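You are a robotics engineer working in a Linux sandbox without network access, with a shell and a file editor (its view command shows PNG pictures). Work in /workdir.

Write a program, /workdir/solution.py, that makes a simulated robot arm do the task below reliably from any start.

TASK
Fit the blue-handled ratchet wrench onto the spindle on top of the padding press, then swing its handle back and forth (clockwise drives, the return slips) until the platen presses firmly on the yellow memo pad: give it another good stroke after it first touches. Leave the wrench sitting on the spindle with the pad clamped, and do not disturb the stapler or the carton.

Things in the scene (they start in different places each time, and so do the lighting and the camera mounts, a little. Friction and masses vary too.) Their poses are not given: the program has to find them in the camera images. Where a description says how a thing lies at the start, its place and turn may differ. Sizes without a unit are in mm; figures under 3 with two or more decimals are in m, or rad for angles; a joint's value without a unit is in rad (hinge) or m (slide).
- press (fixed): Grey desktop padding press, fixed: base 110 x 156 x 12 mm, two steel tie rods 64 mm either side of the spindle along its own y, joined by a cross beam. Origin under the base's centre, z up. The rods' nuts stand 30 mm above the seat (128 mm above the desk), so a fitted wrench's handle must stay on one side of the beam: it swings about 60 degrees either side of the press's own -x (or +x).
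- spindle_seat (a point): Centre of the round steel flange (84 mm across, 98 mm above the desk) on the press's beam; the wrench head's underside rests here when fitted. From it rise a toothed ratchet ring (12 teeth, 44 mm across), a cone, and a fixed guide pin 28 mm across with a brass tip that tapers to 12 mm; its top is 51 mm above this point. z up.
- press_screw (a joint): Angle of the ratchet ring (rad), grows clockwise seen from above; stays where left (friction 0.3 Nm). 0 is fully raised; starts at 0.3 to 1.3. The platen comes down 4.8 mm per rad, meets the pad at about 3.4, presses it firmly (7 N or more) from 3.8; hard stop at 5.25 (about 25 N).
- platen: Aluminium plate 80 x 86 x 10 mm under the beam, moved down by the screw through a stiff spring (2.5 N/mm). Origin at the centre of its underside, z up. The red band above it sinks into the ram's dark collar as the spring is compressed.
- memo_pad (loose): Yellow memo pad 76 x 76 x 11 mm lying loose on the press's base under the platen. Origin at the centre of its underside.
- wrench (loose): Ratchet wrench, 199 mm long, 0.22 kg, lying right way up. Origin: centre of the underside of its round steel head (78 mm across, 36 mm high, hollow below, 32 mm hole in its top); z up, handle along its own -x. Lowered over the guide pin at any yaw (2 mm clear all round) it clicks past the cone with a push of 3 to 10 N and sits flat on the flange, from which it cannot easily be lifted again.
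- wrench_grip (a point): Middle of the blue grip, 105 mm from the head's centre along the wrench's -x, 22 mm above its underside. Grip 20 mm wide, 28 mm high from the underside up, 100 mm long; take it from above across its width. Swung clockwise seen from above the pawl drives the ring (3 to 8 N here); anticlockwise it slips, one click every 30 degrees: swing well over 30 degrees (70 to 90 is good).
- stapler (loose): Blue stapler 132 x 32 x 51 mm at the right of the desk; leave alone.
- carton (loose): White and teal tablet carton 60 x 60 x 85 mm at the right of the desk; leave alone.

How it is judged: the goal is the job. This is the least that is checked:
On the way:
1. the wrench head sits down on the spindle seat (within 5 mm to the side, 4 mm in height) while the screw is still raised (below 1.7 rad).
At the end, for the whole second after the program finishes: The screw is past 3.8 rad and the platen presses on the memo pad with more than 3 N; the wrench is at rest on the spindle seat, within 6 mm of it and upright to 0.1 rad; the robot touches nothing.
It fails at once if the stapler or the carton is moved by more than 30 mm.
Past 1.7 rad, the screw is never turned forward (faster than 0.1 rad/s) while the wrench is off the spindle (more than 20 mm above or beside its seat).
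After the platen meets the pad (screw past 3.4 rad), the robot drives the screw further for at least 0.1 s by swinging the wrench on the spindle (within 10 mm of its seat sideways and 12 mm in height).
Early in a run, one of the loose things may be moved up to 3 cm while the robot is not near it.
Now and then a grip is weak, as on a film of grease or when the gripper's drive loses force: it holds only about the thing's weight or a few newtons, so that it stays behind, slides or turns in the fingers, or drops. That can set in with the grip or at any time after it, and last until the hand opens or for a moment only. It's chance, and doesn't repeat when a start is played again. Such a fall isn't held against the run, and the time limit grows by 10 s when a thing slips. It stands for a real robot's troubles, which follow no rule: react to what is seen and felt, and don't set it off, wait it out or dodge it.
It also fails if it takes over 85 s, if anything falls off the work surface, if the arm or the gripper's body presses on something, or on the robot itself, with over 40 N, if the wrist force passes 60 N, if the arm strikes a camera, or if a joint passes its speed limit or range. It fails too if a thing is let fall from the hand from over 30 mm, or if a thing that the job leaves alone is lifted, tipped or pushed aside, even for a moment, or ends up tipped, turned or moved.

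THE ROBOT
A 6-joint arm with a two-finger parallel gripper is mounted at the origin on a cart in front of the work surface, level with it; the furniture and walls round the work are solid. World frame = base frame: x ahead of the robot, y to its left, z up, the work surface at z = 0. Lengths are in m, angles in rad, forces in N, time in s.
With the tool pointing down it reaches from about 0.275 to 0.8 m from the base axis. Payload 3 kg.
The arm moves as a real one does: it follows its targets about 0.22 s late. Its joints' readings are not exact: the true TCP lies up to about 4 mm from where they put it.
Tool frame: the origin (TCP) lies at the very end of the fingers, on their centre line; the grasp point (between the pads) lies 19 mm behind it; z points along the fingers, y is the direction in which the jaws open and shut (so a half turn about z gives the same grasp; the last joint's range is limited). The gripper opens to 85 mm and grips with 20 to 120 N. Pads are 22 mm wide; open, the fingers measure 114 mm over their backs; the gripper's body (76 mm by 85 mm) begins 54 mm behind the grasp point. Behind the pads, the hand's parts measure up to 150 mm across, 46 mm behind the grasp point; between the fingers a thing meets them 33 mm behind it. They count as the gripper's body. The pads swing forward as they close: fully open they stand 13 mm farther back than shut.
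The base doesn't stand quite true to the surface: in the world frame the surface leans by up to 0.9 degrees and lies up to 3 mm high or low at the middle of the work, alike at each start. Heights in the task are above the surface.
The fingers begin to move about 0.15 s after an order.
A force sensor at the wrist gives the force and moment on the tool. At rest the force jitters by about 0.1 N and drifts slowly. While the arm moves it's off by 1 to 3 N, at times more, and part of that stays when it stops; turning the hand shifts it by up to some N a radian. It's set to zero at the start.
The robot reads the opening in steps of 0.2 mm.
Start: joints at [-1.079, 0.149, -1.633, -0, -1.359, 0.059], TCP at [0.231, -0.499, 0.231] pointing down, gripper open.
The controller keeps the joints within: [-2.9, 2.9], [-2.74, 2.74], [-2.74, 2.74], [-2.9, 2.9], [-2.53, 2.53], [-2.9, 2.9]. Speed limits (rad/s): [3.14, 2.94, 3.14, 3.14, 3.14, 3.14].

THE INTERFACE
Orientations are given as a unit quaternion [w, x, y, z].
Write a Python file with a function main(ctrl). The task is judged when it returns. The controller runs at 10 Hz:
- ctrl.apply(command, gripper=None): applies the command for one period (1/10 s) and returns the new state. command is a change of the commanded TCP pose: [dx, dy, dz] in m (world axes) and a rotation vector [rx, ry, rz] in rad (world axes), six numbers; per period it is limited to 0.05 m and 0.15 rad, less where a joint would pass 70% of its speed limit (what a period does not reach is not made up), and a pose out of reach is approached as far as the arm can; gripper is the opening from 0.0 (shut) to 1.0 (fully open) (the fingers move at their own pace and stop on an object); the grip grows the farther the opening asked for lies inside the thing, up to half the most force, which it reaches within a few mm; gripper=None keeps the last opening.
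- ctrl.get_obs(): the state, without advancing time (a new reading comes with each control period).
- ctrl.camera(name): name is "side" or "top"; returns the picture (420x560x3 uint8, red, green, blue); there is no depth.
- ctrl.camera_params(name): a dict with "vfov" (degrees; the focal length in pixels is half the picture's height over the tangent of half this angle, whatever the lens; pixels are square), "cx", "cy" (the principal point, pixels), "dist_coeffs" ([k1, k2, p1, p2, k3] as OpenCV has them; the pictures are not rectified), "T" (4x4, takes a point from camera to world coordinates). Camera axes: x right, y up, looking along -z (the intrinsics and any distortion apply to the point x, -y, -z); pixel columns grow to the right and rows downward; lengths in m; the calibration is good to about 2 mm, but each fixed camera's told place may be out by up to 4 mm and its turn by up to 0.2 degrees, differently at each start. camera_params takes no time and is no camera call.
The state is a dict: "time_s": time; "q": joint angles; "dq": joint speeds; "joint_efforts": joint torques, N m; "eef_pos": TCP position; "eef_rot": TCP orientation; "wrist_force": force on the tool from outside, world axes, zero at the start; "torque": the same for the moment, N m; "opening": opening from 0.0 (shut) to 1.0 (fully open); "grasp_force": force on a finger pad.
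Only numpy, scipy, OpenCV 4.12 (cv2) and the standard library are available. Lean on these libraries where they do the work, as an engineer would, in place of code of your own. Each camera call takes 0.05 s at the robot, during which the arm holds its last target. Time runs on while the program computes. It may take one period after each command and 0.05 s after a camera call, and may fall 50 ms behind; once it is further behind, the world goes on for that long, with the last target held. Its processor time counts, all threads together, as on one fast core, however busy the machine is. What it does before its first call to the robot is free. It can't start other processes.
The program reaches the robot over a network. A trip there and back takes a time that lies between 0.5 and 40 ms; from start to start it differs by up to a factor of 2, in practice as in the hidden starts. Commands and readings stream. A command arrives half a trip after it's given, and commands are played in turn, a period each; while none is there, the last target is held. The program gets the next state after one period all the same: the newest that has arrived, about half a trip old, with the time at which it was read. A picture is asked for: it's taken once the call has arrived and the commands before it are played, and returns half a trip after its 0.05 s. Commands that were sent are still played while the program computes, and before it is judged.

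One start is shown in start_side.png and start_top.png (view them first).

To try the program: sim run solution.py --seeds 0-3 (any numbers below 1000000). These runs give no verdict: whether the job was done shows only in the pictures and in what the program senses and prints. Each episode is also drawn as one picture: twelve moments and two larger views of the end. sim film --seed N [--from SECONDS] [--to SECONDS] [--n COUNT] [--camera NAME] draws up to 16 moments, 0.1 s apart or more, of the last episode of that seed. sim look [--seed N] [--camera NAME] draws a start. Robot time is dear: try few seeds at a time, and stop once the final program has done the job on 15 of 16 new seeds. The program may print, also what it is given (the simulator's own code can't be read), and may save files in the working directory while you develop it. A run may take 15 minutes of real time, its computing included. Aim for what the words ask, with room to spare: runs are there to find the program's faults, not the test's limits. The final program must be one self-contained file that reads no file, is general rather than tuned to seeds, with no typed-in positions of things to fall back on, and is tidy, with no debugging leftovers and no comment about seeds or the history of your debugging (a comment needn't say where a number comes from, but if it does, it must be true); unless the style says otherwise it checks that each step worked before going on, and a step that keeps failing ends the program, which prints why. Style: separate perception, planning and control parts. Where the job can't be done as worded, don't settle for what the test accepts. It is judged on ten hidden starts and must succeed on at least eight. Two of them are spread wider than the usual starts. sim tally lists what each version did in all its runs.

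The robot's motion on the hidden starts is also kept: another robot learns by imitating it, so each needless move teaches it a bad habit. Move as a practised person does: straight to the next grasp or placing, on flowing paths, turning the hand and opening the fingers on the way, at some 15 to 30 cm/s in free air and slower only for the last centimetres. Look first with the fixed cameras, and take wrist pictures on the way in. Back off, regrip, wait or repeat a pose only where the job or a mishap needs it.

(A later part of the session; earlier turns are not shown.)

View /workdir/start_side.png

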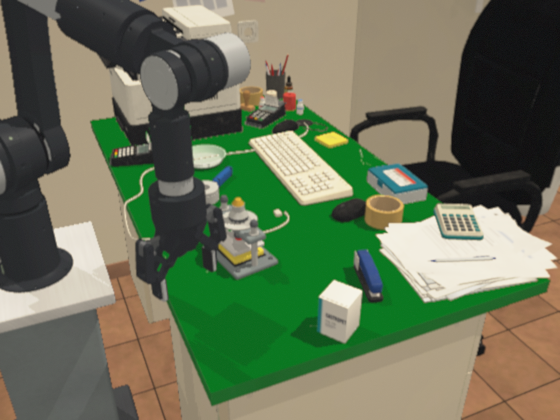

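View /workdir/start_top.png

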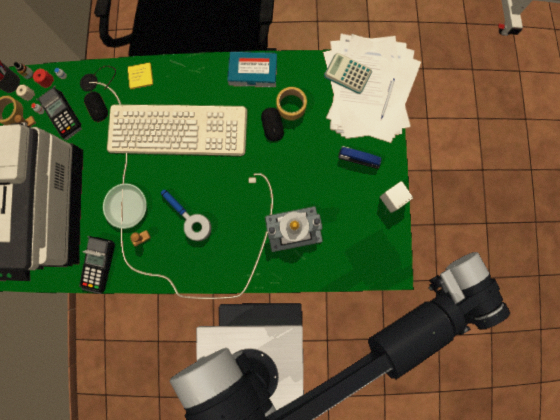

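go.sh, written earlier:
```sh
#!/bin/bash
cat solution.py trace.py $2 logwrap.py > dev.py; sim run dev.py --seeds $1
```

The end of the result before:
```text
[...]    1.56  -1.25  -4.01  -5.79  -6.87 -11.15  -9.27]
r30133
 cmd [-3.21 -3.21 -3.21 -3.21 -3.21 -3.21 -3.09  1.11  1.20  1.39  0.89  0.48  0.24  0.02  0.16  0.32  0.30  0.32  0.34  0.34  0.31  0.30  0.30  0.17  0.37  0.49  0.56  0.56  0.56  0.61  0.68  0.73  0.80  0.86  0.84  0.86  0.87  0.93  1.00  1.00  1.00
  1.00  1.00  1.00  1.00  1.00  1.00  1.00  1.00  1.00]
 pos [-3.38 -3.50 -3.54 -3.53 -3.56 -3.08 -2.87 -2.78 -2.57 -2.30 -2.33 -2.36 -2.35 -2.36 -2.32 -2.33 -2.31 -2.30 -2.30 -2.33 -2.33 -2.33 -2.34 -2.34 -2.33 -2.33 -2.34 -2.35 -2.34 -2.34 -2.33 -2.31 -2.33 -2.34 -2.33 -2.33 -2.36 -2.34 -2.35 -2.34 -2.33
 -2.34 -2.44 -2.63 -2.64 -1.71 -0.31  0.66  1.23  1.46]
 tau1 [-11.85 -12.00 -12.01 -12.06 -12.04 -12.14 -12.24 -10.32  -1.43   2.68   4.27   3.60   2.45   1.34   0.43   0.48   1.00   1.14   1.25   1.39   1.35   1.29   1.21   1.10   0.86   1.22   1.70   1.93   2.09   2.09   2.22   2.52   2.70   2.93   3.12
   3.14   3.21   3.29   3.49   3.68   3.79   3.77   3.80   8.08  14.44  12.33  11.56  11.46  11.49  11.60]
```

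```bash
cd /workdir && wc solution.py && cat solution.py | sed -n 1,420p
```

```bash
cd /workdir && sed -n '421,1100p' solution.py
```

```bash
cd /workdir && cat go.sh h.py ed.py dump.py; ls
```

```text
 1110  6120 51104 solution.py
"""Fit the ratchet wrench on the padding press and ratchet the platen onto the memo pad.

Perception finds the press and the wrench in the two fixed cameras, planning chooses the
grasp, the side of the beam and the paths, and control carries them out with force feedback.
Units are m, rad, N and s. A heading is the direction from the wrench's head to its handle.
"""
from collections import namedtuple
from functools import cached_property

import cv2
import numpy as np
from scipy import ndimage
from scipy.spatial.transform import Rotation

# The things
HEAD_R, HOLE_R, HEAD_H = 0.039, 0.016, 0.036
GRIP_FROM, GRIP_TO, GRIP_W, GRIP_H, GRIP_Z = 0.055, 0.160, 0.020, 0.031, 0.022
BASE_HALF, BASE_Z = (0.055, 0.078), 0.010
SEAT_Z, FLANGE_R = 0.098, 0.042
PIN_R, TIP_R, BRASS_Z, PIN_TOP = 0.014, 0.006, 0.134, 0.149
PRESS_R, CARTON_H, STAPLER_H, FLAT_H = 0.09, 0.085, 0.051, 0.015
TOOTH = np.radians(30)
SCREW_START, SCREW_TOUCH = (0.3, 1.3), 3.4

# The robot
PERIOD, CAMERA_PAUSE, FULL_OPENING = 0.1, 0.07, 0.085
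SHOULDER_Z, HAND_LENGTH, WRIST_REACH = 0.283, 0.319, (0.33, 0.80)
LAST_JOINT_RANGE, WRIST_SIDE_OFFSET = 2.84, 0.0325
SENSOR_TO_PADS = 0.16

# How the job is done
SPEED, TURN_SPEED = 0.28, 1.3
GRASP_Z, HOVER_Z = 0.011, 0.165
OPEN, LOOSE = 0.050, 0.025
HALF_SWING = np.radians(46)
GOOD_STROKE, FINAL_TURN = 2 * TOOTH, 1.3  # screw turn in one stroke; aim past the touch
JAM_TORQUE = 1.3
NOSE_DOWN, ROCK = np.radians([1, 6])
MAX_TRIES = 5

Press = namedtuple("Press", "xy yaw")
Wrench = namedtuple("Wrench", "xy heading")


class Mishap(Exception):
    """A step went wrong in a way that can be put right."""


class Slipped(Mishap):
    """The wrench is still between the fingers, but no longer as it was taken."""


class Unseated(Mishap):
    """The wrench hangs on the spindle without having clicked home."""


class Failure(Exception):
    """The job cannot go on."""


def unit(angle):
    return np.stack([np.cos(angle), np.sin(angle)], -1)


def wrap(angle):
    return (angle + np.pi) % (2 * np.pi) - np.pi


def at_height(xy, z):
    return np.concatenate([xy, np.full(np.shape(xy)[:-1] + (1,), z)], -1)


def grid(*axes):
    return np.stack(np.meshgrid(*axes, indexing="ij"), -1)


def span(half, step):
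    return np.arange(-half, half + step / 2, step)


def circle(radius, z, count=40):
    return at_height(radius * unit(np.linspace(0, 2 * np.pi, count, endpoint=False)), z)


def wrench_turn(heading, droop=0.0):
    """Orientation of a wrench whose head hangs down by the angle droop."""
    return Rotation.from_euler("ZY", [heading + np.pi, droop])


# ------------------------------------------------------------------------------ perception

CELL = 0.003
DESK = grid(np.arange(0.22, 0.85, CELL), np.arange(-0.60, 0.55, CELL))
WRENCH_SEEN, WRENCH_CLEAR = 0.3, 0.42  # match of a wrench that is partly hidden, and in plain view


class View:
    """One picture with its camera model. The bias is a known error of the model in pixels."""

    def __init__(self, image, params):
        self.image = image.astype(np.float32)
        self.pose = np.asarray(params["T"], float)
        self.focal = image.shape[0] / 2 / np.tan(np.radians(params["vfov"]) / 2)
        self.centre = np.array([params["cx"], params["cy"]])
        self.distortion = np.asarray(params["dist_coeffs"], float)
        self.bias = np.zeros(2)

    def project(self, points):
        local = (points - self.pose[:3, 3]) @ self.pose[:3, :3]
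        x, y = -local[..., 0] / local[..., 2], local[..., 1] / local[..., 2]
        k1, k2, p1, p2, k3 = self.distortion
        r2 = x * x + y * y
        radial = 1 + r2 * (k1 + r2 * (k2 + r2 * k3))
        u = x * radial + 2 * p1 * x * y + p2 * (r2 + 2 * x * x)
        v = y * radial + 2 * p2 * x * y + p1 * (r2 + 2 * y * y)
        return np.stack([u, v], -1) * self.focal + self.centre + self.bias

    def colours(self, xy, z):
        return sample(self.image, self.project(at_height(xy, z)))

    @cached_property
    def edges(self):
        """Direction of the colour edge at each pixel as (cos 2a, sin 2a), scaled by its clarity."""
        gx, gy = (cv2.Scharr(self.image, -1, dx, 1 - dx, scale=1 / 32) for dx in (1, 0))
        xx, yy, xy, light = (cv2.transform(a, np.ones((1, 3))) for a in (gx * gx, gy * gy, gx * gy, self.image))
        strength = np.sqrt(xx + yy) + 1e-3
        scale = strength * (strength + 0.02 * light + 3)
        return np.dstack([(xx - yy) / scale, 2 * xy / scale])

    def outline(self, points, count):
        """Evenly spaced pixels on a convex body's outline, and the outward normals there."""
        hull = cv2.convexHull(self.project(points).astype(np.float32))[:, 0]
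        hull = np.vstack([hull, hull[:1]])
        length = np.r_[0, np.cumsum(np.linalg.norm(np.diff(hull, axis=0), axis=1))]
        along = np.linspace(0, length[-1], count, endpoint=False)
        pixels = np.c_[np.interp(along, length, hull[:, 0]), np.interp(along, length, hull[:, 1])]
        tangent = np.roll(pixels, -1, 0) - np.roll(pixels, 1, 0)
        return pixels, tangent[:, ::-1] * [1, -1] / np.linalg.norm(tangent, axis=1, keepdims=True)

    def edge_fit(self, points, count, shifts):
        """For each pixel shift, how well the picture's edges run along the outline (up to 1)."""
        pixels, outward = self.outline(points, count)
        expected = unit(2 * np.arctan2(outward[:, 1], outward[:, 0]))
        return np.tensordot(sample(self.edges, pixels + shifts[..., None, :]), expected) / count

    def contrast_fit(self, contrast, points, count, shifts):
        """For each pixel shift, the mean contrast(inside, outside) across the outline."""
        pixels, outward = self.outline(points, count)
        pixels = pixels + shifts[..., None, :]
        inside, outside = (sample(self.image, pixels + side * outward) for side in (-1, 1))
        return np.maximum(contrast(inside, outside), 0).mean(-1)


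def sample(image, pixels):
    rows = pixels.astype(np.float32).reshape(-1, pixels.shape[-2], 2)
    values = cv2.remap(image, rows, None, cv2.INTER_LINEAR)
    return values.reshape(pixels.shape[:-1] + image.shape[2:])


def ramp(value, low, high):
    return np.clip((value - low) / (high - low), 0, 1)


def green(colours):
    r, g, b = np.moveaxis(colours, -1, 0)
    return ramp((g - np.maximum(r, b)) / (g + 5), 0.15, 0.45)


def blue(colours):
    r, g, b = np.moveaxis(colours, -1, 0)
    return ramp((b - np.maximum(r, 0.7 * g)) / (b + 15), 0.15, 0.45)


def brass(colours):
    r, g, b = np.moveaxis(colours, -1, 0)
    return ramp((np.minimum(r, 1.5 * g) - b) / (r + 15), 0.35, 0.6) * (r > g)


def grey(colours):
    r, g, b = np.moveaxis(colours, -1, 0)
    high, low = np.maximum(np.maximum(r, g), b), np.minimum(np.minimum(r, g), b)
    return ramp(low / (high + 5), 0.35, 0.6) * ramp(high, 30, 55)


def lighter(a, b):
    return np.tanh(4 * (a[..., 0] - b[..., 0]) / (a[..., 0] + b[..., 0] + 40))


def darker(a, b):
    return lighter(b, a)


def warmth(colours):
    return (colours[..., 0] - colours[..., 2]) / (colours[..., 0] + 15)


def ring_mean(desk_map, inner, outer):
    cells = np.arange(-int(outer / CELL), int(outer / CELL) + 1)
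    radius = CELL * np.linalg.norm(grid(cells, cells), axis=-1)
    kernel = ((radius >= inner) & (radius <= outer)).astype(np.float32)
    return cv2.filter2D(desk_map.astype(np.float32), -1, kernel / kernel.sum())


def peak_centre(places, scores, share=0.85):
    """Weighted mean of the places that score nearly the most."""
    weight = np.maximum(scores - share * scores.max(), 0) + 1e-12
    return np.tensordot(weight, places, weight.ndim) / weight.sum()


def find_press(top):
    """The brass tip in its grey surround gives the place, the base's outline the turn."""
    colours = top.colours(DESK, BRASS_Z)
    score = ring_mean(brass(colours), 0, 0.011) * ring_mean(grey(colours), 0.020, 0.036)
    if score.max() < 0.55:
        return None
    xy = DESK[np.unravel_index(score.argmax(), score.shape)]
    patch = xy + grid(span(0.02, 0.001), span(0.02, 0.001))
    xy = peak_centre(patch, brass(top.colours(patch, BRASS_Z)), share=0)

    yaws = np.radians(np.arange(-90.0, 90.0))
    along, across = unit(yaws)[:, None], unit(yaws + np.pi / 2)[:, None]

    def desk_share(margin):
        a, b = np.add(BASE_HALF, margin)
        t = np.linspace(-0.9, 0.9, 15)
        edge = np.vstack([grid([-a, a], t * b).reshape(-1, 2), grid(t * a, [-b, b]).reshape(-1, 2)])
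        return green(top.colours(xy + edge[:, :1] * along + edge[:, 1:] * across, BASE_Z)).mean(-1)

    fit = desk_share(0.005) - desk_share(-0.004)
    x, y = peak_centre(unit(2 * yaws), fit)
    return Press(xy, np.arctan2(y, x) / 2)


def find_heading(top, xy, z):
    """Heading of the blue grip from a head at xy, and how well the grip shows (0 to 1)."""
    headings = np.radians(np.arange(0.0, 360.0))
    axis = xy + np.linspace(GRIP_FROM + 0.01, GRIP_TO - 0.01, 14)[:, None] * unit(headings)[:, None]
    across = unit(headings + np.pi / 2)[:, None]
    stripes = [blue(top.colours(axis + side * across, z + GRIP_Z)).mean(-1)
               for side in (-0.014, -0.007, 0, 0.007, 0.014)]
    fit = np.dot([-1 / 2, 1 / 3, 1 / 3, 1 / 3, -1 / 2], stripes)
    x, y = peak_centre(unit(headings), fit, share=0.7)
    return np.arctan2(y, x), fit.max()


def find_wrench(top):
    """Search the whole desk for a grey ring with a blue grip beside it."""
    steel = grey(top.colours(DESK, HEAD_H))
    ring = ring_mean(steel, 0.020, 0.035) - (ring_mean(steel, 0, 0.012) + ring_mean(steel, 0.046, 0.054)) / 2
    peaks = (ring == ndimage.maximum_filter(ring, 9)) & (ring > 0.45)
    for xy in DESK[peaks][np.argsort(-ring[peaks])[:5]]:
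        heading, shown = find_heading(top, xy, 0)
        if shown > 0.45:
            offsets = grid(span(0.006, 0.0005), span(0.006, 0.0005))
            fit = wrench_fit(top, wrench_turn(heading), at_height(xy, 0), at_height(offsets, 0), 0.25)
            xy = xy + peak_centre(offsets, fit, share=0.95)
            return Wrench(xy, find_heading(top, xy, 0)[0])
    return None


def wrench_fit(view, turn, origin, offsets, resolution=0.5):
    """How well the wrench's edges match the picture (0 to 1) when it is moved by each offset."""
    slope = (view.project(origin + 0.001 * np.eye(3)) - view.project(origin)) / 0.001
    moves = offsets @ slope
    reach = resolution * np.ceil(np.abs(moves).max((*range(moves.ndim - 1),)) / resolution + 1)
    shifts = grid(span(reach[0], resolution), span(reach[1], resolution))

    box = grid([-GRIP_TO, -GRIP_FROM], [-GRIP_W / 2, GRIP_W / 2], [0, GRIP_H]).reshape(-1, 3)
    rim, hole, foot, grip = (origin + turn.apply(part) for part in (
        circle(HEAD_R, HEAD_H), circle(HOLE_R, HEAD_H), circle(HEAD_R, 0), box))
    head_fit = (5 * view.edge_fit(rim, 40, shifts) + 3 * view.contrast_fit(lighter, rim, 40, shifts)
                + 2 * view.edge_fit(hole, 20, shifts) + 2 * view.contrast_fit(darker, hole, 20, shifts)
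                + 4 * view.edge_fit(np.vstack([rim, foot]), 40, shifts)) / 16
    grip_fit = view.contrast_fit(lambda a, b: blue(a) - blue(b), grip, 32, shifts)
    score = 0.8 * head_fit + 0.2 * grip_fit
    return sample(score.T.astype(np.float32), (moves + reach) / resolution)


def camera_bias(view, press):
    """Pixel shift that makes this camera agree on the spindle's place; None if that is hidden."""
    foot = at_height(press.xy, 0.0015)  # the spindle shows a little high compared with the wrench
    tip = foot + np.vstack([circle(PIN_R, BRASS_Z), circle(TIP_R, PIN_TOP)])
    shifts = grid(span(8, 0.25), span(8, 0.25))
    fit = (0.5 * view.edge_fit(foot + circle(FLANGE_R, SEAT_Z), 48, shifts)
           + 0.25 * view.edge_fit(tip, 20, shifts)
           + 0.25 * view.contrast_fit(lambda a, b: brass(a) - brass(b), tip, 20, shifts))
    return peak_centre(shifts, fit, share=0.95) if fit.max() > 0.4 else None


def track_wrench(view, wrench):
    """Where the lying wrench is now, if it may have been shifted, and how well it matches there."""
    offsets = grid(span(0.038, 0.001), span(0.038, 0.001))
    fit = wrench_fit(view, wrench_turn(wrench.heading), at_height(wrench.xy, 0), at_height(offsets, 0), 1.0)
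    shift = peak_centre(offsets, fit, share=0.95)
    return wrench if np.linalg.norm(shift) < 0.006 else Wrench(wrench.xy + shift, wrench.heading), fit.max()


def head_error(side, top, turn, origin):
    """Offset of the held wrench from where it is believed to be, and the side view's match there."""
    offsets = grid(span(0.022, 0.0005), span(0.022, 0.0005), np.arange(-0.021, 0.007, 0.0015))
    # The head is at its proper height, unless it has slipped: then it may be much lower.
    log_odds = -0.5 * (((offsets[..., :2] / 0.008) ** 2).sum(-1) + np.minimum((offsets[..., 2] / 0.002) ** 2, 12))
    fits = [wrench_fit(view, turn, origin, offsets) for view in (side, top)]
    log_odds += 25 * fits[0] + 60 * fits[1] * (fits[1].max() > 0.2)
    return peak_centre(offsets, np.exp(log_odds - log_odds.max()), share=0.1), fits[0].flat[log_odds.argmax()]


def hangs_down(view, heading, pivot, arm_length):
    """Whether the picture shows the wrench swung down about the pads rather than level."""
    offsets = at_height(grid(span(0.02, 0.002), span(0.02, 0.002)), 0)
    tail = grid(np.linspace(0.012, 0.04, 5) - GRIP_TO, [0], [0.010, 0.016, 0.022]).reshape(-1, 3)
    scores = []
    for droop in np.radians([0, 20, 35, 50, 65]):
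        turn = wrench_turn(heading, droop)
        origin = pivot + turn.apply([arm_length, 0, -GRIP_Z])
        fit = wrench_fit(view, turn, origin, offsets, 1.0)
        if droop == 0 and fit.max() > WRENCH_SEEN:
            return False
        # Edges in the background can pass for the head, but not for the handle's blue end.
        place = origin + offsets.reshape(-1, 3)[fit.argmax()]
        scores.append(fit.max() + 0.2 * blue(sample(view.image, view.project(place + turn.apply(tail)))).mean())
    return max(scores) > max(WRENCH_SEEN - 0.05, scores[0] + 0.08)


def sits_flat(side, press):
    """Whether the pin's brass tip stands clear of the head, as it does only when that is right down."""
    tip = np.vstack([circle(0.008, BRASS_Z + 0.004), circle(0.004, BRASS_Z + 0.007), circle(0.004, BRASS_Z + 0.011)])
    on_tip, on_head = (warmth(sample(side.image, side.project(at_height(press.xy, 0) + part)))
                       for part in (tip, circle(0.028, SEAT_Z + HEAD_H)))
    return np.percentile(on_tip, 10) > np.median(on_head) + 0.2


class Clutter:
    """Distances (negative inside) to whatever may stand on the desk, for each of three heights."""

    def __init__(self, top, wrench, press):
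        def at_least(width, mask):
            square = np.ones((2 * round(width / CELL / 2) + 1,) * 2, np.uint8)
            return cv2.morphologyEx(mask.astype(np.uint8), cv2.MORPH_OPEN, square) > 0

        local = (DESK - wrench.xy) @ unit(wrench.heading + np.array([0, np.pi / 2])).T
        own = (np.linalg.norm(local, axis=-1) < HEAD_R + 0.008) | (
            (local[..., 0] > 0) & (local[..., 0] < GRIP_TO + 0.008) & (np.abs(local[..., 1]) < GRIP_W))
        off_press = np.linalg.norm(DESK - press.xy, axis=-1) > PRESS_R
        taken = ~own & (green(top.colours(DESK, 0)) < 0.5)
        self.distances = {}
        for height, width in ((FLAT_H, 0.018), (STAPLER_H, 0.012), (CARTON_H, 0.018)):
            taken &= green(top.colours(DESK, height)) < 0.5
            solid = at_least(width, taken).astype(np.uint8)
            outside, inside = (cv2.distanceTransform(mask, cv2.DIST_L2, 5) for mask in (1 - solid, solid))
            self.distances[height] = CELL * (outside - inside)
            # Wide things other than the press, such as a keyboard or papers, count as flat.
            taken &= ~(at_least(0.11, taken) & off_press)

    def distance(self, xy, height):
        return sample(self.distances[height], ((xy - DESK[0, 0]) / CELL)[..., ::-1])


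# -------------------------------------------------------------------------------- planning
# A hand pose is [x, y, z, yaw, tilt]: the tool points down, tipped by tilt about its own y.

Plan = namedtuple("Plan", "grasp_yaw flip middle fit_heading fit_yaw")


def hand_turn(pose):
    return Rotation.from_euler("ZXY", np.insert(pose[..., 3:], 1, np.pi, -1))


def beyond_reach(poses):
    """How far the wrist joint leaves the shell round the shoulder in which it moves with ease."""
    wrists = poses[:, :3] - hand_turn(poses).apply([0, 0, HAND_LENGTH])
    stretch = np.linalg.norm(wrists - [0, 0, SHOULDER_Z], axis=1)
    return max(0, WRIST_REACH[0] - stretch.min(), stretch.max() - WRIST_REACH[1])


def neutral_yaw(xy):
    """The hand's yaw at which the last joint is in the middle of its range."""
    return np.arctan2(xy[1], xy[0]) + np.arcsin(WRIST_SIDE_OFFSET / np.linalg.norm(xy))


def choose_grip(wrench, clutter):
    """Distance from the head at which to grasp, the hand's lean along the handle, and its opening.

    Near the head, upright and well open is best, unless the hand needs more room.
    """
    axes = unit(wrench.heading + np.array([0, np.pi / 2]))
    options = grid(np.arange(0.080, 0.131, 0.005), np.radians([0, -10, 10, -20, 20]),
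                   [OPEN, 0.042, 0.034]).reshape(-1, 3)
    distance, lean, opening = options.T
    outline = grid(np.linspace(-1, 1, 5), np.linspace(-1, 1, 15)).reshape(-1, 2)

    def room(half_length, half_width, height, clutter_height):
        size = np.stack(np.broadcast_arrays(half_length, half_width, distance)[:2], -1)
        centres = wrench.xy + (distance + (height - GRASP_Z) * np.tan(lean))[:, None] * axes[0]
        return clutter.distance(centres[:, None] + (outline * size[:, None]) @ axes, clutter_height)

    rooms = np.hstack([room(0.012, opening / 2 + 0.014, FLAT_H, FLAT_H),  # fingertips
                       room(0.014, opening / 2 + 0.030, STAPLER_H, STAPLER_H),  # fingers
                       room(0.018, opening / 4 + 0.056, CARTON_H, CARTON_H),  # knuckles
                       room(0.038, 0.043, CARTON_H, CARTON_H)])  # body
    clearance = rooms.min(1)
    merit = (np.minimum(clearance, 0.013) + np.minimum(clearance, 0.004)
             - 0.15 * distance - 0.015 * np.abs(lean) + 0.3 * opening)
    return options[merit.argmax()]


def plan_job(hand_yaw, wrench, press, distance, lean):
    """Choose the side of the beam and the way round of the hand that need the least turning."""
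    grasp_neutral = neutral_yaw(wrench.xy + distance * unit(wrench.heading))
    options = []
    for middle, flip in ((press.yaw, 0.0), (press.yaw + np.pi, np.pi)):
        swing = middle + HALF_SWING * np.linspace(-1, 1, 9)
        joint = wrap(wrench.heading - flip - grasp_neutral)
        askew = max(0, abs(joint) - LAST_JOINT_RANGE)
        grasp_yaw = grasp_neutral + np.clip(joint, -LAST_JOINT_RANGE, LAST_JOINT_RANGE)
        # With the handle towards the robot's left, the arm hides the head from neither camera.
        fit_heading = max(swing[[0, -1]], key=np.sin)
        fit_yaw = fit_heading - flip
        hover = np.r_[press.xy + distance * unit(fit_heading), HOVER_Z + GRASP_Z, fit_yaw, -lean * np.cos(flip)]
        swinging = np.c_[at_height(press.xy + distance * unit(swing), SEAT_Z), swing - flip, np.zeros_like(swing)]
```

```text
        cost = (0.5 * abs(grasp_yaw - hand_yaw) + abs(fit_yaw - grasp_yaw) + 30 * askew
                + 400 * beyond_reach(np.vstack([hover, swinging])))
        options.append((cost, Plan(grasp_yaw, flip, middle, fit_heading, fit_yaw)))
    return min(options)[1]


class Path:
    """A sum of smooth moves from a start pose; moves that overlap in time round the corners."""

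    def __init__(self, start):
        self.start, self.moves = np.array(start, float), []

    def add(self, change, begin, duration, blend=0.6):
        self.moves.append((np.asarray(change, float), begin, duration, min(blend, duration / 2)))
        return self

    @property
    def duration(self):
        return max(begin + duration for _, begin, duration, _ in self.moves)

    def at(self, time):
        pose = self.start
        for change, begin, duration, blend in self.moves:
            t = np.clip(np.asarray(time) - begin, 0, duration)
            done = self._run_up(t, blend) - self._run_up(t - duration + blend, blend)
            pose = pose + np.multiply.outer(done / (duration - blend), change)
        return pose

    def poses(self):
        """The poses to command, a period apart."""
        return self.at(np.arange(PERIOD, self.duration + PERIOD, PERIOD))

    @staticmethod
    def _run_up(t, blend):
        """Distance gone when the speed rises smoothly from 0 to 1 within the time blend."""
        s = np.clip(t, 0, blend)
        return s / 2 - blend / (2 * np.pi) * np.sin(np.pi * s / blend) + np.maximum(t - blend, 0)


def rise(height):
    return np.array([0, 0, height, 0, 0])


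def travel_time(change, speed=SPEED):
    return max(np.linalg.norm(change[:3]) / speed, abs(change[3]) / TURN_SPEED) + 0.55


def direct_path(start, goal):
    return Path(start).add(goal - start, 0, travel_time(goal - start))


def last_approach(start, goal, wary):
    """From just above the wrench: across first, then down; if wary, creeping past the grip's top."""
    across = (goal - start) * [1, 1, 0, 1, 1]
    path = Path(start).add(across, 0, 0.6)
    delay = 0.3 if np.linalg.norm(across[:2]) > 0.003 else 0
    if not wary:
        return path.add(rise(goal[2] - start[2]), delay, travel_time(rise(goal[2] - start[2]), 0.2))
    high, low = HEAD_H + 0.005, GRIP_H - 0.009
    path.add(rise(high - start[2]), delay, 0.5).add(rise(low - high), delay + 0.4, 1.1, 0.15)
    return path.add(rise(goal[2] - low), delay + 1.4, 0.5)


def keeps_clear(path, footprint, press, end, sag=0.0):
    """Whether the hand passes over the press and the clutter, except straight above the pose end."""
    poses = path.at(np.arange(0, path.duration, 0.05))
    along, across = unit(poses[:, 3])[:, None], unit(poses[:, 3] + np.pi / 2)[:, None]

    def corners(xy, x_axis, y_axis):
        return xy + footprint[:, :1] * x_axis + footprint[:, 1:] * y_axis

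    points = corners(poses[:, None, :2], along, across)
    near_press = np.linalg.norm(points - press.xy, axis=-1).min(1) < PRESS_R + 0.025
    floor = sag + np.where(near_press, PIN_TOP + 0.02, CARTON_H + 0.03)
    end_points = corners(end[:2], unit(end[3]), unit(end[3] + np.pi / 2))
    above_end = np.linalg.norm(points - end_points, axis=-1).max(1) < 0.008
    return bool(np.all(above_end | (poses[:, 2] >= floor)))


def reach_path(start, goal, press):
    """Quickest flowing path of the empty hand that comes straight down on the goal."""
    footprint = grid([-0.03, 0.03], [-0.06, 0, 0.06]).reshape(-1, 2)
    paths = []
    for via in np.arange(0.15, 0.26, 0.025):
        across = np.r_[goal[:2], via, goal[3:]] - start
        t_across, t_down = travel_time(across), travel_time(rise(via - goal[2]), 0.2) + 0.1
        for overlap in np.arange(0.9, -0.05, -0.1):
            path = Path(start).add(across, 0, t_across)
            path.add(rise(goal[2] - via), max(t_across - overlap, 0), t_down)
            if keeps_clear(path, footprint, press, goal):
                paths.append(path)
                break
    if not paths:
        raise Failure("there is no clear way to the wrench")
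    return min(paths, key=lambda path: path.duration)


def carry_path(start, goal, footprint, press, sag=0.0):
    """Lift, and set off towards the goal as early as the things around allow."""
    lift = rise(goal[2] - start[2])
    for delay in np.arange(0.2, 1.6, 0.1):
        path = Path(start).add(lift, 0, travel_time(lift, 0.25))
        path.add(goal - start - lift, delay, travel_time(goal - start - lift))
        if keeps_clear(path, footprint, press, start, sag):
            break
    return path


def lay_down_poses(start, goal, flip, distance, footprint, press):
    """Poses, a period apart, that lay down a wrench whose head may hang from the fingers.

    The hand comes down on an arc, tipped back as far as the arm can reach, so that the head
    meets the desk at a shallow angle and settles flat without jamming.
    """
    hang, steepest = distance + HEAD_R + 0.015, np.radians(55)
    far = np.linalg.norm(start[:2] - goal[:2]) > 0.02
    if not far:
        steepest = np.arcsin(np.clip((start[2] - goal[2]) / hang, 0, np.sin(steepest)))
    angles = Path([steepest]).add([-steepest], 0, 0.1 + 2.4 * steepest).poses()[:, 0]
    for tip_back in (0.7, 0.55, 0.4, 0.2, 0) if steepest > 0.6 else (0,):
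        arc = goal + np.c_[np.outer(hang * (np.cos(angles) - 1), unit(goal[3] + flip)), hang * np.sin(angles),
                           np.zeros_like(angles), -np.cos(flip) * tip_back * ramp(angles, 0, 0.45)]
        if far:
            over = np.r_[arc[0, :2], PIN_TOP + hang + 0.025, arc[0, 3:]]
            path = carry_path(start, over, footprint, press, sag=hang)
            path.add(arc[0] - over, path.duration - 0.4, travel_time(arc[0] - over, 0.2))
        else:
            path = Path(start).add(arc[0] - start, 0, 0.1 + 1.3 * steepest)
        poses = np.vstack([path.poses(), arc])
        if beyond_reach(poses) <= beyond_reach(start[None]):
            break
    return poses


def feel_way_down(pose, position, push, gap):
    """Next pose when lowering the head on the spindle, given the push on it and the gap left."""
    sideways = np.linalg.norm(push[:2])
    away = push[:2] / max(sideways, 1e-6)
    if sideways > 5:  # aim a fixed way beyond the hand: the joints stick at first, and would overshoot
        xy = position[:2] + away * np.clip(0.4 * gap, 0.002, 0.004)
    else:
        xy = pose[:2] + away * 1.6e-4 * max(sideways - 2.3, 0)
    sinking = np.clip(0.2 * gap, 0.001, 0.003) * np.clip(1 - (push[2] + sideways - 4) / 10, -0.3, 1)
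    return np.r_[xy, pose[2] - sinking, pose[3:]]


class Screw:
    """Follows the screw's angle from the handle's swing and the torque that it takes.

    The pawl's catch shows as a step in the torque, which gives the angle driven. Once the
    platen is on the pad the torque grows from stroke to stroke, which gives the start angle.
    """
    CATCH_TORQUE = 0.22
    GROWTH = 0.27  # share by which the torque grows per rad past the touch
    NOISE = 0.04

    def __init__(self):
        self.driven = 0.0
        self.tooth = None  # heading at which the pawl bears on the tooth it last drove
        self.strokes = []
        self.heading, self.was_loaded, self.caught = None, False, False

    def feel(self, heading, torque):
        previous, self.heading = self.heading, heading
        if previous is None:
            return
        loaded = heading < previous - (0 if self.caught else 0.01) and torque > self.CATCH_TORQUE
        if heading > previous + 0.01:
            self.caught = False
        elif loaded and self.was_loaded and not self.caught:  # a single loaded reading is only a bump
            teeth = 0 if self.tooth is None else round((previous - self.tooth) / TOOTH)
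            self.tooth = previous if self.tooth is None else self.tooth + teeth * TOOTH
            self.caught = True
            self.strokes.append([])
        if loaded and self.caught:
            self.driven += self.tooth - heading
            self.tooth = heading
            if previous - heading > 0.015:
                self.strokes[-1].append((heading, self.driven, torque))
        self.was_loaded = loaded

    def start_angle(self):
        """Mean of the start angles, weighted by how well each explains the torques felt."""
        starts = np.arange(0, 1.7, 0.02)
        misfit = ((starts - np.clip(starts, *SCREW_START)) / 0.08) ** 2
        strokes = [np.array(stroke[::-1]).T for stroke in self.strokes if len(stroke) > 2]
        for heading in np.arange(-HALF_SWING, HALF_SWING, 0.1):
            felt = np.array([(np.interp(heading, h, driven), np.interp(heading, h, torque))
                             for h, driven, torque in strokes if h[0] <= heading <= h[-1]])
            if len(felt) > 1:
                squeeze = np.maximum(starts[:, None] + felt[:, 0] - SCREW_TOUCH, 0)
                unloaded = np.log(felt[:, 1] / (1 + self.GROWTH * squeeze))
                misfit += len(felt) * unloaded.var(1) / self.NOISE ** 2
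        return np.average(starts, weights=np.exp((misfit.min() - misfit) / 2))

    def past_touch(self):
        return self.start_angle() + self.driven - SCREW_TOUCH


# --------------------------------------------------------------------------------- control

class Arm:
    """Keeps the commanded hand pose and opening, and gives the readings."""

    def __init__(self, ctrl):
        self.ctrl = ctrl
        self.state = ctrl.get_obs()
        self.pose = np.r_[self.position, self.yaw_near(neutral_yaw(self.position[:2])), 0.0]
        self.fingers = FULL_OPENING  # the commanded opening
        self.periods_untouched = 0  # for how long the pads have felt nothing

    @property
    def position(self):
        return np.array(self.state["eef_pos"])

    @property
    def turn(self):
        return Rotation.from_quat(np.roll(self.state["eef_rot"], -1))

    @property
    def force(self):
        return np.array(self.state["wrist_force"])

    @property
    def moment(self):
        return np.array(self.state["torque"])

    @property
    def opening(self):
        return self.state["opening"] * FULL_OPENING

    @property
    def squeeze(self):
        return self.state["grasp_force"]

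    def yaw_near(self, yaw):
        x, y, _ = self.turn.apply([1, 0, 0])
        return yaw + wrap(np.arctan2(y, x) - yaw)

    def step(self, pose, opening=None):
        """Command one period towards the pose, staying inside the controller's own limits."""
        change = pose - self.pose
        last_joint = abs(neutral_yaw(pose[:2]) - neutral_yaw(self.pose[:2]) - change[3])
        excess = max(1, np.linalg.norm(change[:3]) / 0.048, np.linalg.norm(change[3:]) / 0.148, last_joint / 0.2)
        pose = self.pose + change / excess
        turn = (hand_turn(pose) * hand_turn(self.pose).inv()).as_rotvec()
        if opening is not None:
            self.fingers = opening
        self.state = self.ctrl.apply(np.r_[pose[:3] - self.pose[:3], turn], gripper=self.fingers / FULL_OPENING)
        self.pose = pose
        self.periods_untouched = self.periods_untouched + 1 if self.squeeze < 0.3 else 0

    def hold(self, periods, opening=None):
        for _ in range(periods):
            self.step(self.pose, opening)

    def halt(self):
        """Take back the part of the command that the arm has not yet followed."""
        self.step(np.r_[self.position, self.yaw_near(self.pose[3]), self.pose[4]])

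    def follow(self, path, check=None, looks=()):
        """Play a path. Each look is a pair: is it due at this pose, and what to do then.

        A look may return a new path, which takes over from the pose reached.
        """
        time, looks = 0.0, list(looks)
        while time < path.duration - 1e-6 or np.abs(path.at(time) - self.pose).max() > 1e-6:
            time += PERIOD
            look = looks.pop(0)[1] if looks and looks[0][0](path.at(time)) else None
            if look:
                time += CAMERA_PAUSE
            self.step(path.at(time))
            if check:
                check()
            if look and (new_path := look(time)):
                path, time = new_path, 0.0

    def move(self, goal):
        self.follow(direct_path(self.pose, goal))

    def guard(self, mishap, rest=None, limit=12):
        """A check that stops the arm and raises the mishap when something pushes on the hand."""
        rest = self.force if rest is None else rest

        def check():
            if np.linalg.norm(self.force - rest) > limit:
                self.halt()
                raise mishap
        return check


class Job:
    """The steps of the task, each with its check, and the ways to recover."""

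    def __init__(self, ctrl):
        self.ctrl, self.arm = ctrl, Arm(ctrl)
        self.home = self.arm.pose.copy()
        self.press = self.side_bias = self.wrench = self.clutter = None
        self.plan = self.distance = self.grasp_pose = self.opening = self.empty_force = None
        self.head_in_hand = None  # the head's centre in the tool frame
        self.axis = None  # the spindle's place as the arm's own readings have it
        self.screw = Screw()

    def look(self, name):
        view = View(self.ctrl.camera(name), self.ctrl.camera_params(name))
        self.arm.state = self.ctrl.get_obs()
        if name == "side":
            if self.side_bias is None:
                self.side_bias = camera_bias(view, self.press)
            if self.side_bias is not None:
                view.bias = self.side_bias
        return view

    def run(self):
        self.survey()
        resume = self.reach
        steps = [self.reach, self.grasp, self.carry, self.line_up, self.fit, self.loosen, self.ratchet, self.let_go]
        after_hang_up = [self.press_home, self.ratchet, self.let_go]
        for _ in range(MAX_TRIES):
            try:
                for step in steps[steps.index(resume):] if resume in steps else after_hang_up:
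                    step()
                return
            except Mishap as mishap:
                print(f"Mishap: {mishap}.")
                resume = {Slipped: self.lay_down, Unseated: self.stand_clear}.get(type(mishap), self.find_again)()
        raise Failure(f"the job went wrong {MAX_TRIES} times")

    def survey(self):
        """Find the things while the arm is still out of the cameras' way."""
        top = self.look("top")
        self.press, self.wrench = find_press(top), find_wrench(top)
        if self.press is None or self.wrench is None:
            raise Failure(f"the {'press' if self.press is None else 'wrench'} is not to be seen")
        self.clutter = Clutter(top, self.wrench, self.press)
        self.axis = self.press.xy
        self.look("side")  # gives this camera's bias

    def aim_grasp(self):
        self.distance, lean, self.opening = choose_grip(self.wrench, self.clutter)
        self.arm.fingers = self.opening
        xy = self.wrench.xy + self.distance * unit(self.wrench.heading)
        if self.plan is None:
            self.plan = plan_job(self.arm.pose[3], self.wrench, self.press, self.distance, lean)
< truncated lines 345-380 >
..., on_the_way("top", WRENCH_CLEAR)),
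                                     (within(0.16), on_the_way("side", WRENCH_SEEN)), (within(0.07), last_look)])
            for _ in range(1 if self.opening == OPEN else 3):  # where room is tight, settle and feel
                arm.hold(1)
                guard()
        except Mishap:
            if arm.position[2] > GRASP_Z + 0.010:
                raise
            print("A fingertip rests on something flat: grasping a little higher.")
            self.grasp_pose[2] = arm.position[2] + 0.004
            arm.step(self.grasp_pose)
            arm.hold(2)

    def grasp(self):
        """Close on the grip and note where the head lies in the hand."""
        arm = self.arm
        self.empty_force = arm.force
        for period in range(8):
            # The pads swing forward as they close: ease the hand up to make room for that.
            arm.step(self.grasp_pose + rise(0.003 * (period > 0)), 0.0)
            if arm.squeeze > 40:
                break
        if abs(arm.opening - GRIP_W) > 0.005:
            raise Mishap("the fingers did not close on the grip")
        self.check_hold()
        head = at_height(arm.position[:2] - self.distance * unit(self.heading()), 0)
        self.head_in_hand = arm.turn.inv().apply(head - arm.position)

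    def check_present(self):
        if self.arm.opening < GRIP_W - 0.008 or self.arm.periods_untouched > 3:
            raise Mishap("the wrench has left the fingers")

    def check_hold(self):
        self.check_present()
        if self.arm.squeeze < 25 or self.arm.opening > GRIP_W + 0.004:
            raise Slipped("the grip has gone weak")

    def check_level(self, side):
        pivot = self.head() + at_height(self.distance * unit(self.heading()), GRIP_Z)
        if hangs_down(side, self.heading(), pivot, self.distance):
            raise Slipped("the wrench has swung down in the fingers")

    def over_pin(self, height):
        """Hand pose that puts the underside of the head on the spindle's axis at this height."""
        # A slight tip towards the head makes sure that its far side, with the pawl, goes right down.
        pose = np.r_[0, 0, 0, self.plan.fit_yaw, self.grasp_pose[4] + NOSE_DOWN * np.cos(self.plan.flip)]
        pose[:3] = at_height(self.press.xy, height) - hand_turn(pose).apply(self.head_in_hand)
        return pose

    def head(self):
        return self.arm.position + self.arm.turn.apply(self.head_in_hand)

    def heading(self):
        return self.arm.yaw_near(self.arm.pose[3]) + self.plan.flip

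    def wrench_footprint(self):
        along = np.array([-HEAD_R, 0, GRIP_TO / 2, GRIP_TO]) - self.distance
        return grid(along * np.cos(self.plan.flip), [-HEAD_R, HEAD_R]).reshape(-1, 2)

    def carry(self):
        """Bring the head above the pin, watching for a slip all the way."""
        arm = self.arm
        path = carry_path(arm.pose, self.over_pin(HOVER_Z), self.wrench_footprint(), self.press)
        guard = arm.guard(Slipped("the wrench met something on its way"), self.empty_force)

        def check():
            self.check_hold()
            if self.head()[2] > 0.005:
                guard()

        def nearing_press(pose):
            head = pose[:3] + hand_turn(pose).apply(self.head_in_hand)
            return head[2] > 0.12 and np.linalg.norm(head[:2] - self.press.xy) < 0.19

        arm.follow(path, check, [(nearing_press, lambda _: self.check_level(self.look("side")))])
        arm.hold(2)

    def line_up(self):
        """Correct the head's place in the hand by sight, just above the pin."""
        side, top = self.look("side"), self.look("top")
        self.check_hold()
        error, match = head_error(side, top, wrench_turn(self.heading(), NOSE_DOWN), self.head())
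        if match < WRENCH_SEEN:
            self.check_level(side)
        if match < WRENCH_SEEN / 2 or error[2] < -0.005:
            raise Slipped("the wrench is not where it was in the fingers")
        self.head_in_hand += self.arm.turn.inv().apply(error * [1, 1, 0])
        self.distance -= error[:2] @ unit(self.heading())

    def fit(self):
        """Lower the head over the pin, giving way sideways, until it bears on the seat."""
        arm, rest = self.arm, self.arm.force
        pose = self.over_pin(SEAT_Z + 0.020)
        self.axis = pose[:2] - self.distance * unit(self.plan.fit_heading)
        across = (pose - arm.pose) * [1, 1, 0, 1, 1]
        path = Path(arm.pose).add(across, 0, 0.4).add(pose - arm.pose - across, 0, 0.9, 0.4)
        descent = iter(path.at(np.arange(PERIOD, path.duration - 0.15, PERIOD)))
        rough = False
        for _ in range(45):
            self.check_present()
            push, gap = arm.force - rest, self.head()[2] - SEAT_Z
            if push[2] > 5 and gap > 0.030:
                arm.halt()
                raise Slipped("the head does not go over the pin")
            if (push[2] > 7 and gap < 0.005) or gap < -0.007:
                break
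            rough |= 0.004 < gap < 0.025 and np.linalg.norm(push) > 5.5
            pose = next(descent, None)
            arm.step(feel_way_down(arm.pose, arm.position, push, gap) if pose is None else pose)
        else:
            self.draw_off(rest)
        if rough:  # the wrench may have tipped in the pads: rock its far side, with the pawl, home
            tilt = arm.pose[4] + ROCK * np.cos(self.plan.flip)
            arm.step(np.r_[arm.pose[:2], arm.position[2] + 0.003, arm.pose[3], tilt])
            arm.hold(1)

    def draw_off(self, rest):
        """Lift a stuck head, which would topple if let go; return only if the pawl already holds it."""
        arm, low, pulls = self.arm, self.arm.pose, 0
        for _ in range(12):
            arm.step(arm.pose + rise(0.003))
            pulls = pulls + 1 if arm.force[2] < rest[2] - 4 else 0
            if pulls > 1:
                arm.move(low)
                arm.hold(2)
                return
        raise Slipped("the head sticks on the spindle")

    def loosen(self):
        """Loosen the fingers round the handle and see that the wrench stays seated by itself."""
        arm = self.arm
        self.axis = arm.position[:2] - self.distance * unit(self.heading())
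        z = arm.position[2] + 0.001
        arm.step(np.r_[arm.pose[:2], z, arm.pose[3:]], LOOSE)
        arm.hold(1)
        for _ in range(2):
            arm.step(self.on_handle(self.plan.fit_heading, z))
        if not sits_flat(self.look("side"), self.press):
            raise Unseated("the wrench has not clicked home")

    def on_handle(self, heading, z):
        """Hand pose on the handle of the fitted wrench."""
        return np.r_[self.axis + self.distance * unit(heading), z, heading - self.plan.flip, 0]

    def ratchet(self):
        """Swing the handle, held loosely, until the screw is a good stroke past the touch.

        A handle that is dragged down while the pawl rides on a tooth's tip tips the wrench off
        its seat. So the hand keeps rising a little, and sinks back only in that part of each
        driving stroke in which the pawl is sure to lie deep between the teeth.
        """
        arm, screw = self.arm, self.screw
        z, rest = arm.pose[2], arm.moment
        idle = 2 * HALF_SWING - GOOD_STROKE
        for _ in range(10):
            if screw.past_touch() > GOOD_STROKE:
                return
            wanted = min(FINAL_TURN - screw.past_touch(), GOOD_STROKE)
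            clicks = np.ceil(wanted / TOOTH - 1e-6) * TOOTH
            start, end = clicks + idle - HALF_SWING, clicks - wanted - HALF_SWING
            if not self.swing([start], [z + 0.004], 1.35, rest):
                raise Mishap("the handle does not swing back")
            before = screw.driven
            heights = z + np.array([0.0055, -0.004, -0.004 + 0.004 * wanted])
            if not self.swing([start - 0.38, start - 0.72, end], heights, 1.1, rest):
                if screw.past_touch() < 0.4:
                    raise Mishap("the handle is blocked")
                print("The screw is at its stop.")
                return
            last = wanted < GOOD_STROKE or screw.past_touch() + screw.heading - end > GOOD_STROKE
            if last or screw.driven - before < 0.05:
                for _ in range(3):
                    arm.hold(1)
                    self.feel_handle(rest)
                if screw.driven - before < 0.05:
                    raise Mishap("the pawl does not catch")
                if wanted < GOOD_STROKE and screw.driven - before > wanted - 0.2:
                    return
        raise Failure("the platen does not reach the pad")

    def swing(self, angles, heights, speed, rest):
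        """Swing the handle through angles from the middle of its range; False if it is stopped."""
        arm, middle = self.arm, self.plan.middle
        start = arm.pose[3] + self.plan.flip - middle
        change = angles[-1] - start
        if abs(change) < 0.05:
            return True
        swept, heights = np.abs(np.r_[start, angles] - start), np.r_[arm.pose[2], heights]
        path = Path([0]).add([change], 0, abs(change) / speed + 0.4, 0.4)
        for angle, in path.at(np.arange(PERIOD, path.duration + PERIOD / 2, PERIOD)):
            z = np.interp(abs(angle), swept, heights)
            arm.step(self.on_handle(middle + start + angle, z))
            if abs(self.feel_handle(rest)) > JAM_TORQUE:
                eased = self.on_handle(self.heading() - 0.08 * np.sign(change), z)
                for _ in range(3):
                    arm.step(eased)
                return False
        return True

    def feel_handle(self, rest):
        """Torque about the spindle, from the wrist's moment, which is steadier than its force."""
        moment, heading = self.arm.moment - rest, self.heading()
        torque = moment[2] + self.distance * (moment[:2] @ unit(heading)) / SENSOR_TO_PADS
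        lag = (self.arm.opening - LOOSE) / 2 / self.distance  # if the fingers are forced apart
        self.screw.feel(heading - self.plan.middle + lag, torque)
        return torque

    def let_go(self):
        """Ease the sprung handle back while the fingers open, and lift the hand off."""
        arm = self.arm
        arm.fingers = LOOSE + 0.014
        back = self.on_handle(self.heading() + 0.14, arm.pose[2]) - arm.pose
        arm.follow(Path(arm.pose).add(back, 0, 0.5).add(rise(0.07), 0.3, 0.8))
        if not sits_flat(self.look("side"), self.press):
            raise Mishap("the wrench has not stayed on the seat")
        print(f"Done: the screw is about {self.screw.past_touch():.1f} rad past the platen's first touch.")

    def lay_down(self):
        """Lay a slipped wrench back where it was and open; returns the step to go on with."""
        arm, lifted = self.arm, self.arm.pose[2] - self.grasp_pose[2]
        goal = self.grasp_pose + rise(min(0.014, lifted / 3))  # the handle may have sunk in the pads
        poses = lay_down_poses(arm.pose, goal, self.plan.flip, self.distance, self.wrench_footprint(), self.press)
        guard = arm.guard(Mishap("the wrench does not settle on the desk"), self.empty_force, limit=25)
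        try:
            for pose in [*poses, goal, goal]:
                arm.step(pose)
                self.check_present()
                if lifted > 0.04 and pose[2] < PIN_TOP:
                    guard()
        except Mishap as mishap:
            print(f"Mishap: {mishap}.")
            return self.find_again()
        arm.hold(4, self.opening)
        if lifted < 0.04:
            arm.move(self.grasp_pose)
            return self.grasp
        arm.move(arm.pose + rise(0.12))
        heading = goal[3] + self.plan.flip
        laid = Wrench(goal[:2] - self.distance * unit(heading), heading)
        self.wrench, match = track_wrench(self.look("side"), laid)
        return self.reach if match > WRENCH_CLEAR else self.find_again()

    def stand_clear(self):
        """Lift the hand off a wrench that hangs on the spindle; returns the step to go on with."""
        arm = self.arm
        self.wrench = Wrench(self.press.xy, self.heading())
        arm.fingers = LOOSE + 0.014
        arm.move(np.r_[arm.pose[:2], PIN_TOP + 0.035, arm.pose[3:]])
        return self.press_home

    def find_again(self):
        """Open, draw back out of the top camera's way and look; returns the step to go on with."""
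        arm = self.arm
        arm.hold(3, self.opening)
        away = np.r_[self.home[:2] - arm.pose[:2], 0, self.home[3] - arm.pose[3], 0]
        away *= min(0.4 / max(np.linalg.norm(away[:2]), 1e-6), 1)
        up = np.r_[0, 0, self.home[2] - arm.pose[2], 0, -arm.pose[4]]
        delay = max(0.1, (PIN_TOP - arm.pose[2]) / SPEED + 0.3)
        arm.follow(Path(arm.pose).add(up, 0, travel_time(up)).add(away, delay, travel_time(away)))
        while True:
            top = self.look("top")
            heading, shown = find_heading(top, self.press.xy, SEAT_Z - 0.01)
            if shown > 0.7:
                self.wrench = Wrench(self.press.xy, heading)
                return self.press_home
            self.wrench = find_wrench(top)
            if self.wrench is not None:
                return self.reach
            if np.allclose(arm.pose, self.home, atol=1e-3):
                raise Failure("the wrench is lost, or does not lie flat")
            arm.move(self.home)

    def press_home(self):
        """Push a wrench that hangs on the spindle down with the fingertips; take its handle again."""
        arm, heading = self.arm, self.wrench.heading
        flip = 0.0 if abs(wrap(heading - self.press.yaw)) < np.pi / 2 else np.pi
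        middle = self.press.yaw + flip
        heading = middle + wrap(heading - middle)
        self.plan = self.plan._replace(flip=flip, middle=middle)

        def over_rim(z):
            """Over the raised side of the head, which moves outwards as it comes down."""
            radius = np.interp(z - SEAT_Z - HEAD_H, [0.004, 0.019, 0.034], [0.038, 0.028, 0.010])
            return np.r_[self.axis - radius * unit(heading), z, heading - flip, 0]

        if not sits_flat(self.look("side"), self.press):
            arm.fingers = 0.0
            arm.move(over_rim(PIN_TOP + 0.035))
            arm.hold(2)
            rest = arm.force
            for _ in range(50):
                push, gap = arm.force - rest, arm.position[2] - SEAT_Z - HEAD_H
                if (push[2] > 7 and gap < 0.008) or gap < -0.008 or np.linalg.norm(push) > 30:
                    break
                sinking = np.clip(0.12 * gap, 0.0008, 0.003) * np.clip(1.3 - np.linalg.norm(push) / 20, 0.3, 1)
                arm.step(over_rim(arm.pose[2] - sinking))
            arm.halt()
            arm.move(np.r_[arm.pose[:2], PIN_TOP + 0.06, arm.pose[3:]])
            if not sits_flat(self.look("side"), self.press):
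                raise Mishap("the wrench does not stay down on the seat")
        goal = self.on_handle(heading, SEAT_Z + GRASP_Z)
```

```text
#!/bin/bash
cat solution.py trace.py $2 logwrap.py > dev.py; sim run dev.py --seeds $1

def _stop(s): raise Failure('dev stop')
Job.ratchet=_stop; Job.find_again=_stop
_he=head_error
def head_error(*a):
    e,m=_he(*a); return e+[0.004,0.004,0],m
s=open('solution.py').read()
def rep(a,b):
    global s
    assert s.count(a)==1,(s.count(a),a); s=s.replace(a,b)
def between(a,b,new):
    global s
    i=s.index(a); j=s.index(b,i); s=s[:i]+new+s[j:]
def save(): open('solution.py','w').write(s)
import pickle,sys,numpy as np
np.set_printoptions(precision=2,suppress=True,linewidth=220,floatmode='fixed')
d=__import__('rd').load(sys.argv[1]); a,b=int(sys.argv[2]),int(sys.argv[3])
p=np.array([0.2306,-0.4990,0.2307])
for i,(c,g,o) in enumerate(d['steps']):
    p=p+c[:3]; q=o['eef_rot']
    if a<=i<b: print(i,'%.2f'%o['time_s'],'cmd',p*1e3,'pos',o['eef_pos']*1e3,'yaw %.1f'%np.degrees(2*np.arctan2(q[2],q[1])),'F',o['wrist_force'],'M',o['torque'],'op %.1f gf %.0f'%(o['opening']*85,o['grasp_force']))
data
dev.py
dump.py
e1.py
ed.py
go.sh
h.py
hardstop.py
kin.py
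logwrap.py
looks
m_side.png
m_top.png
m_top2.png
p1.py
p2.py
perc.py
perc2.py
pics
pics.py
plot.py
probe0.py
probe1.py
probe2.py
rd.py
solution.py
start_side.png
start_top.png
stop.py
t10.py
t11.py
t12.py
t13.py
t14.py
t15.py
t16.py
t17.py
t18.py
t19.py
t2.py
t20.py
t21.py
t3.py
t4.py
t5.py
t6.py
t7.py
t8.py
t9.py
t_perc.py
trace.py
v1.py
v2.py
v3.py
v4.py
weak.py
weak2.py
z.png
z0.png
z1.png
z_side.png
z_top.png
zf.py
```

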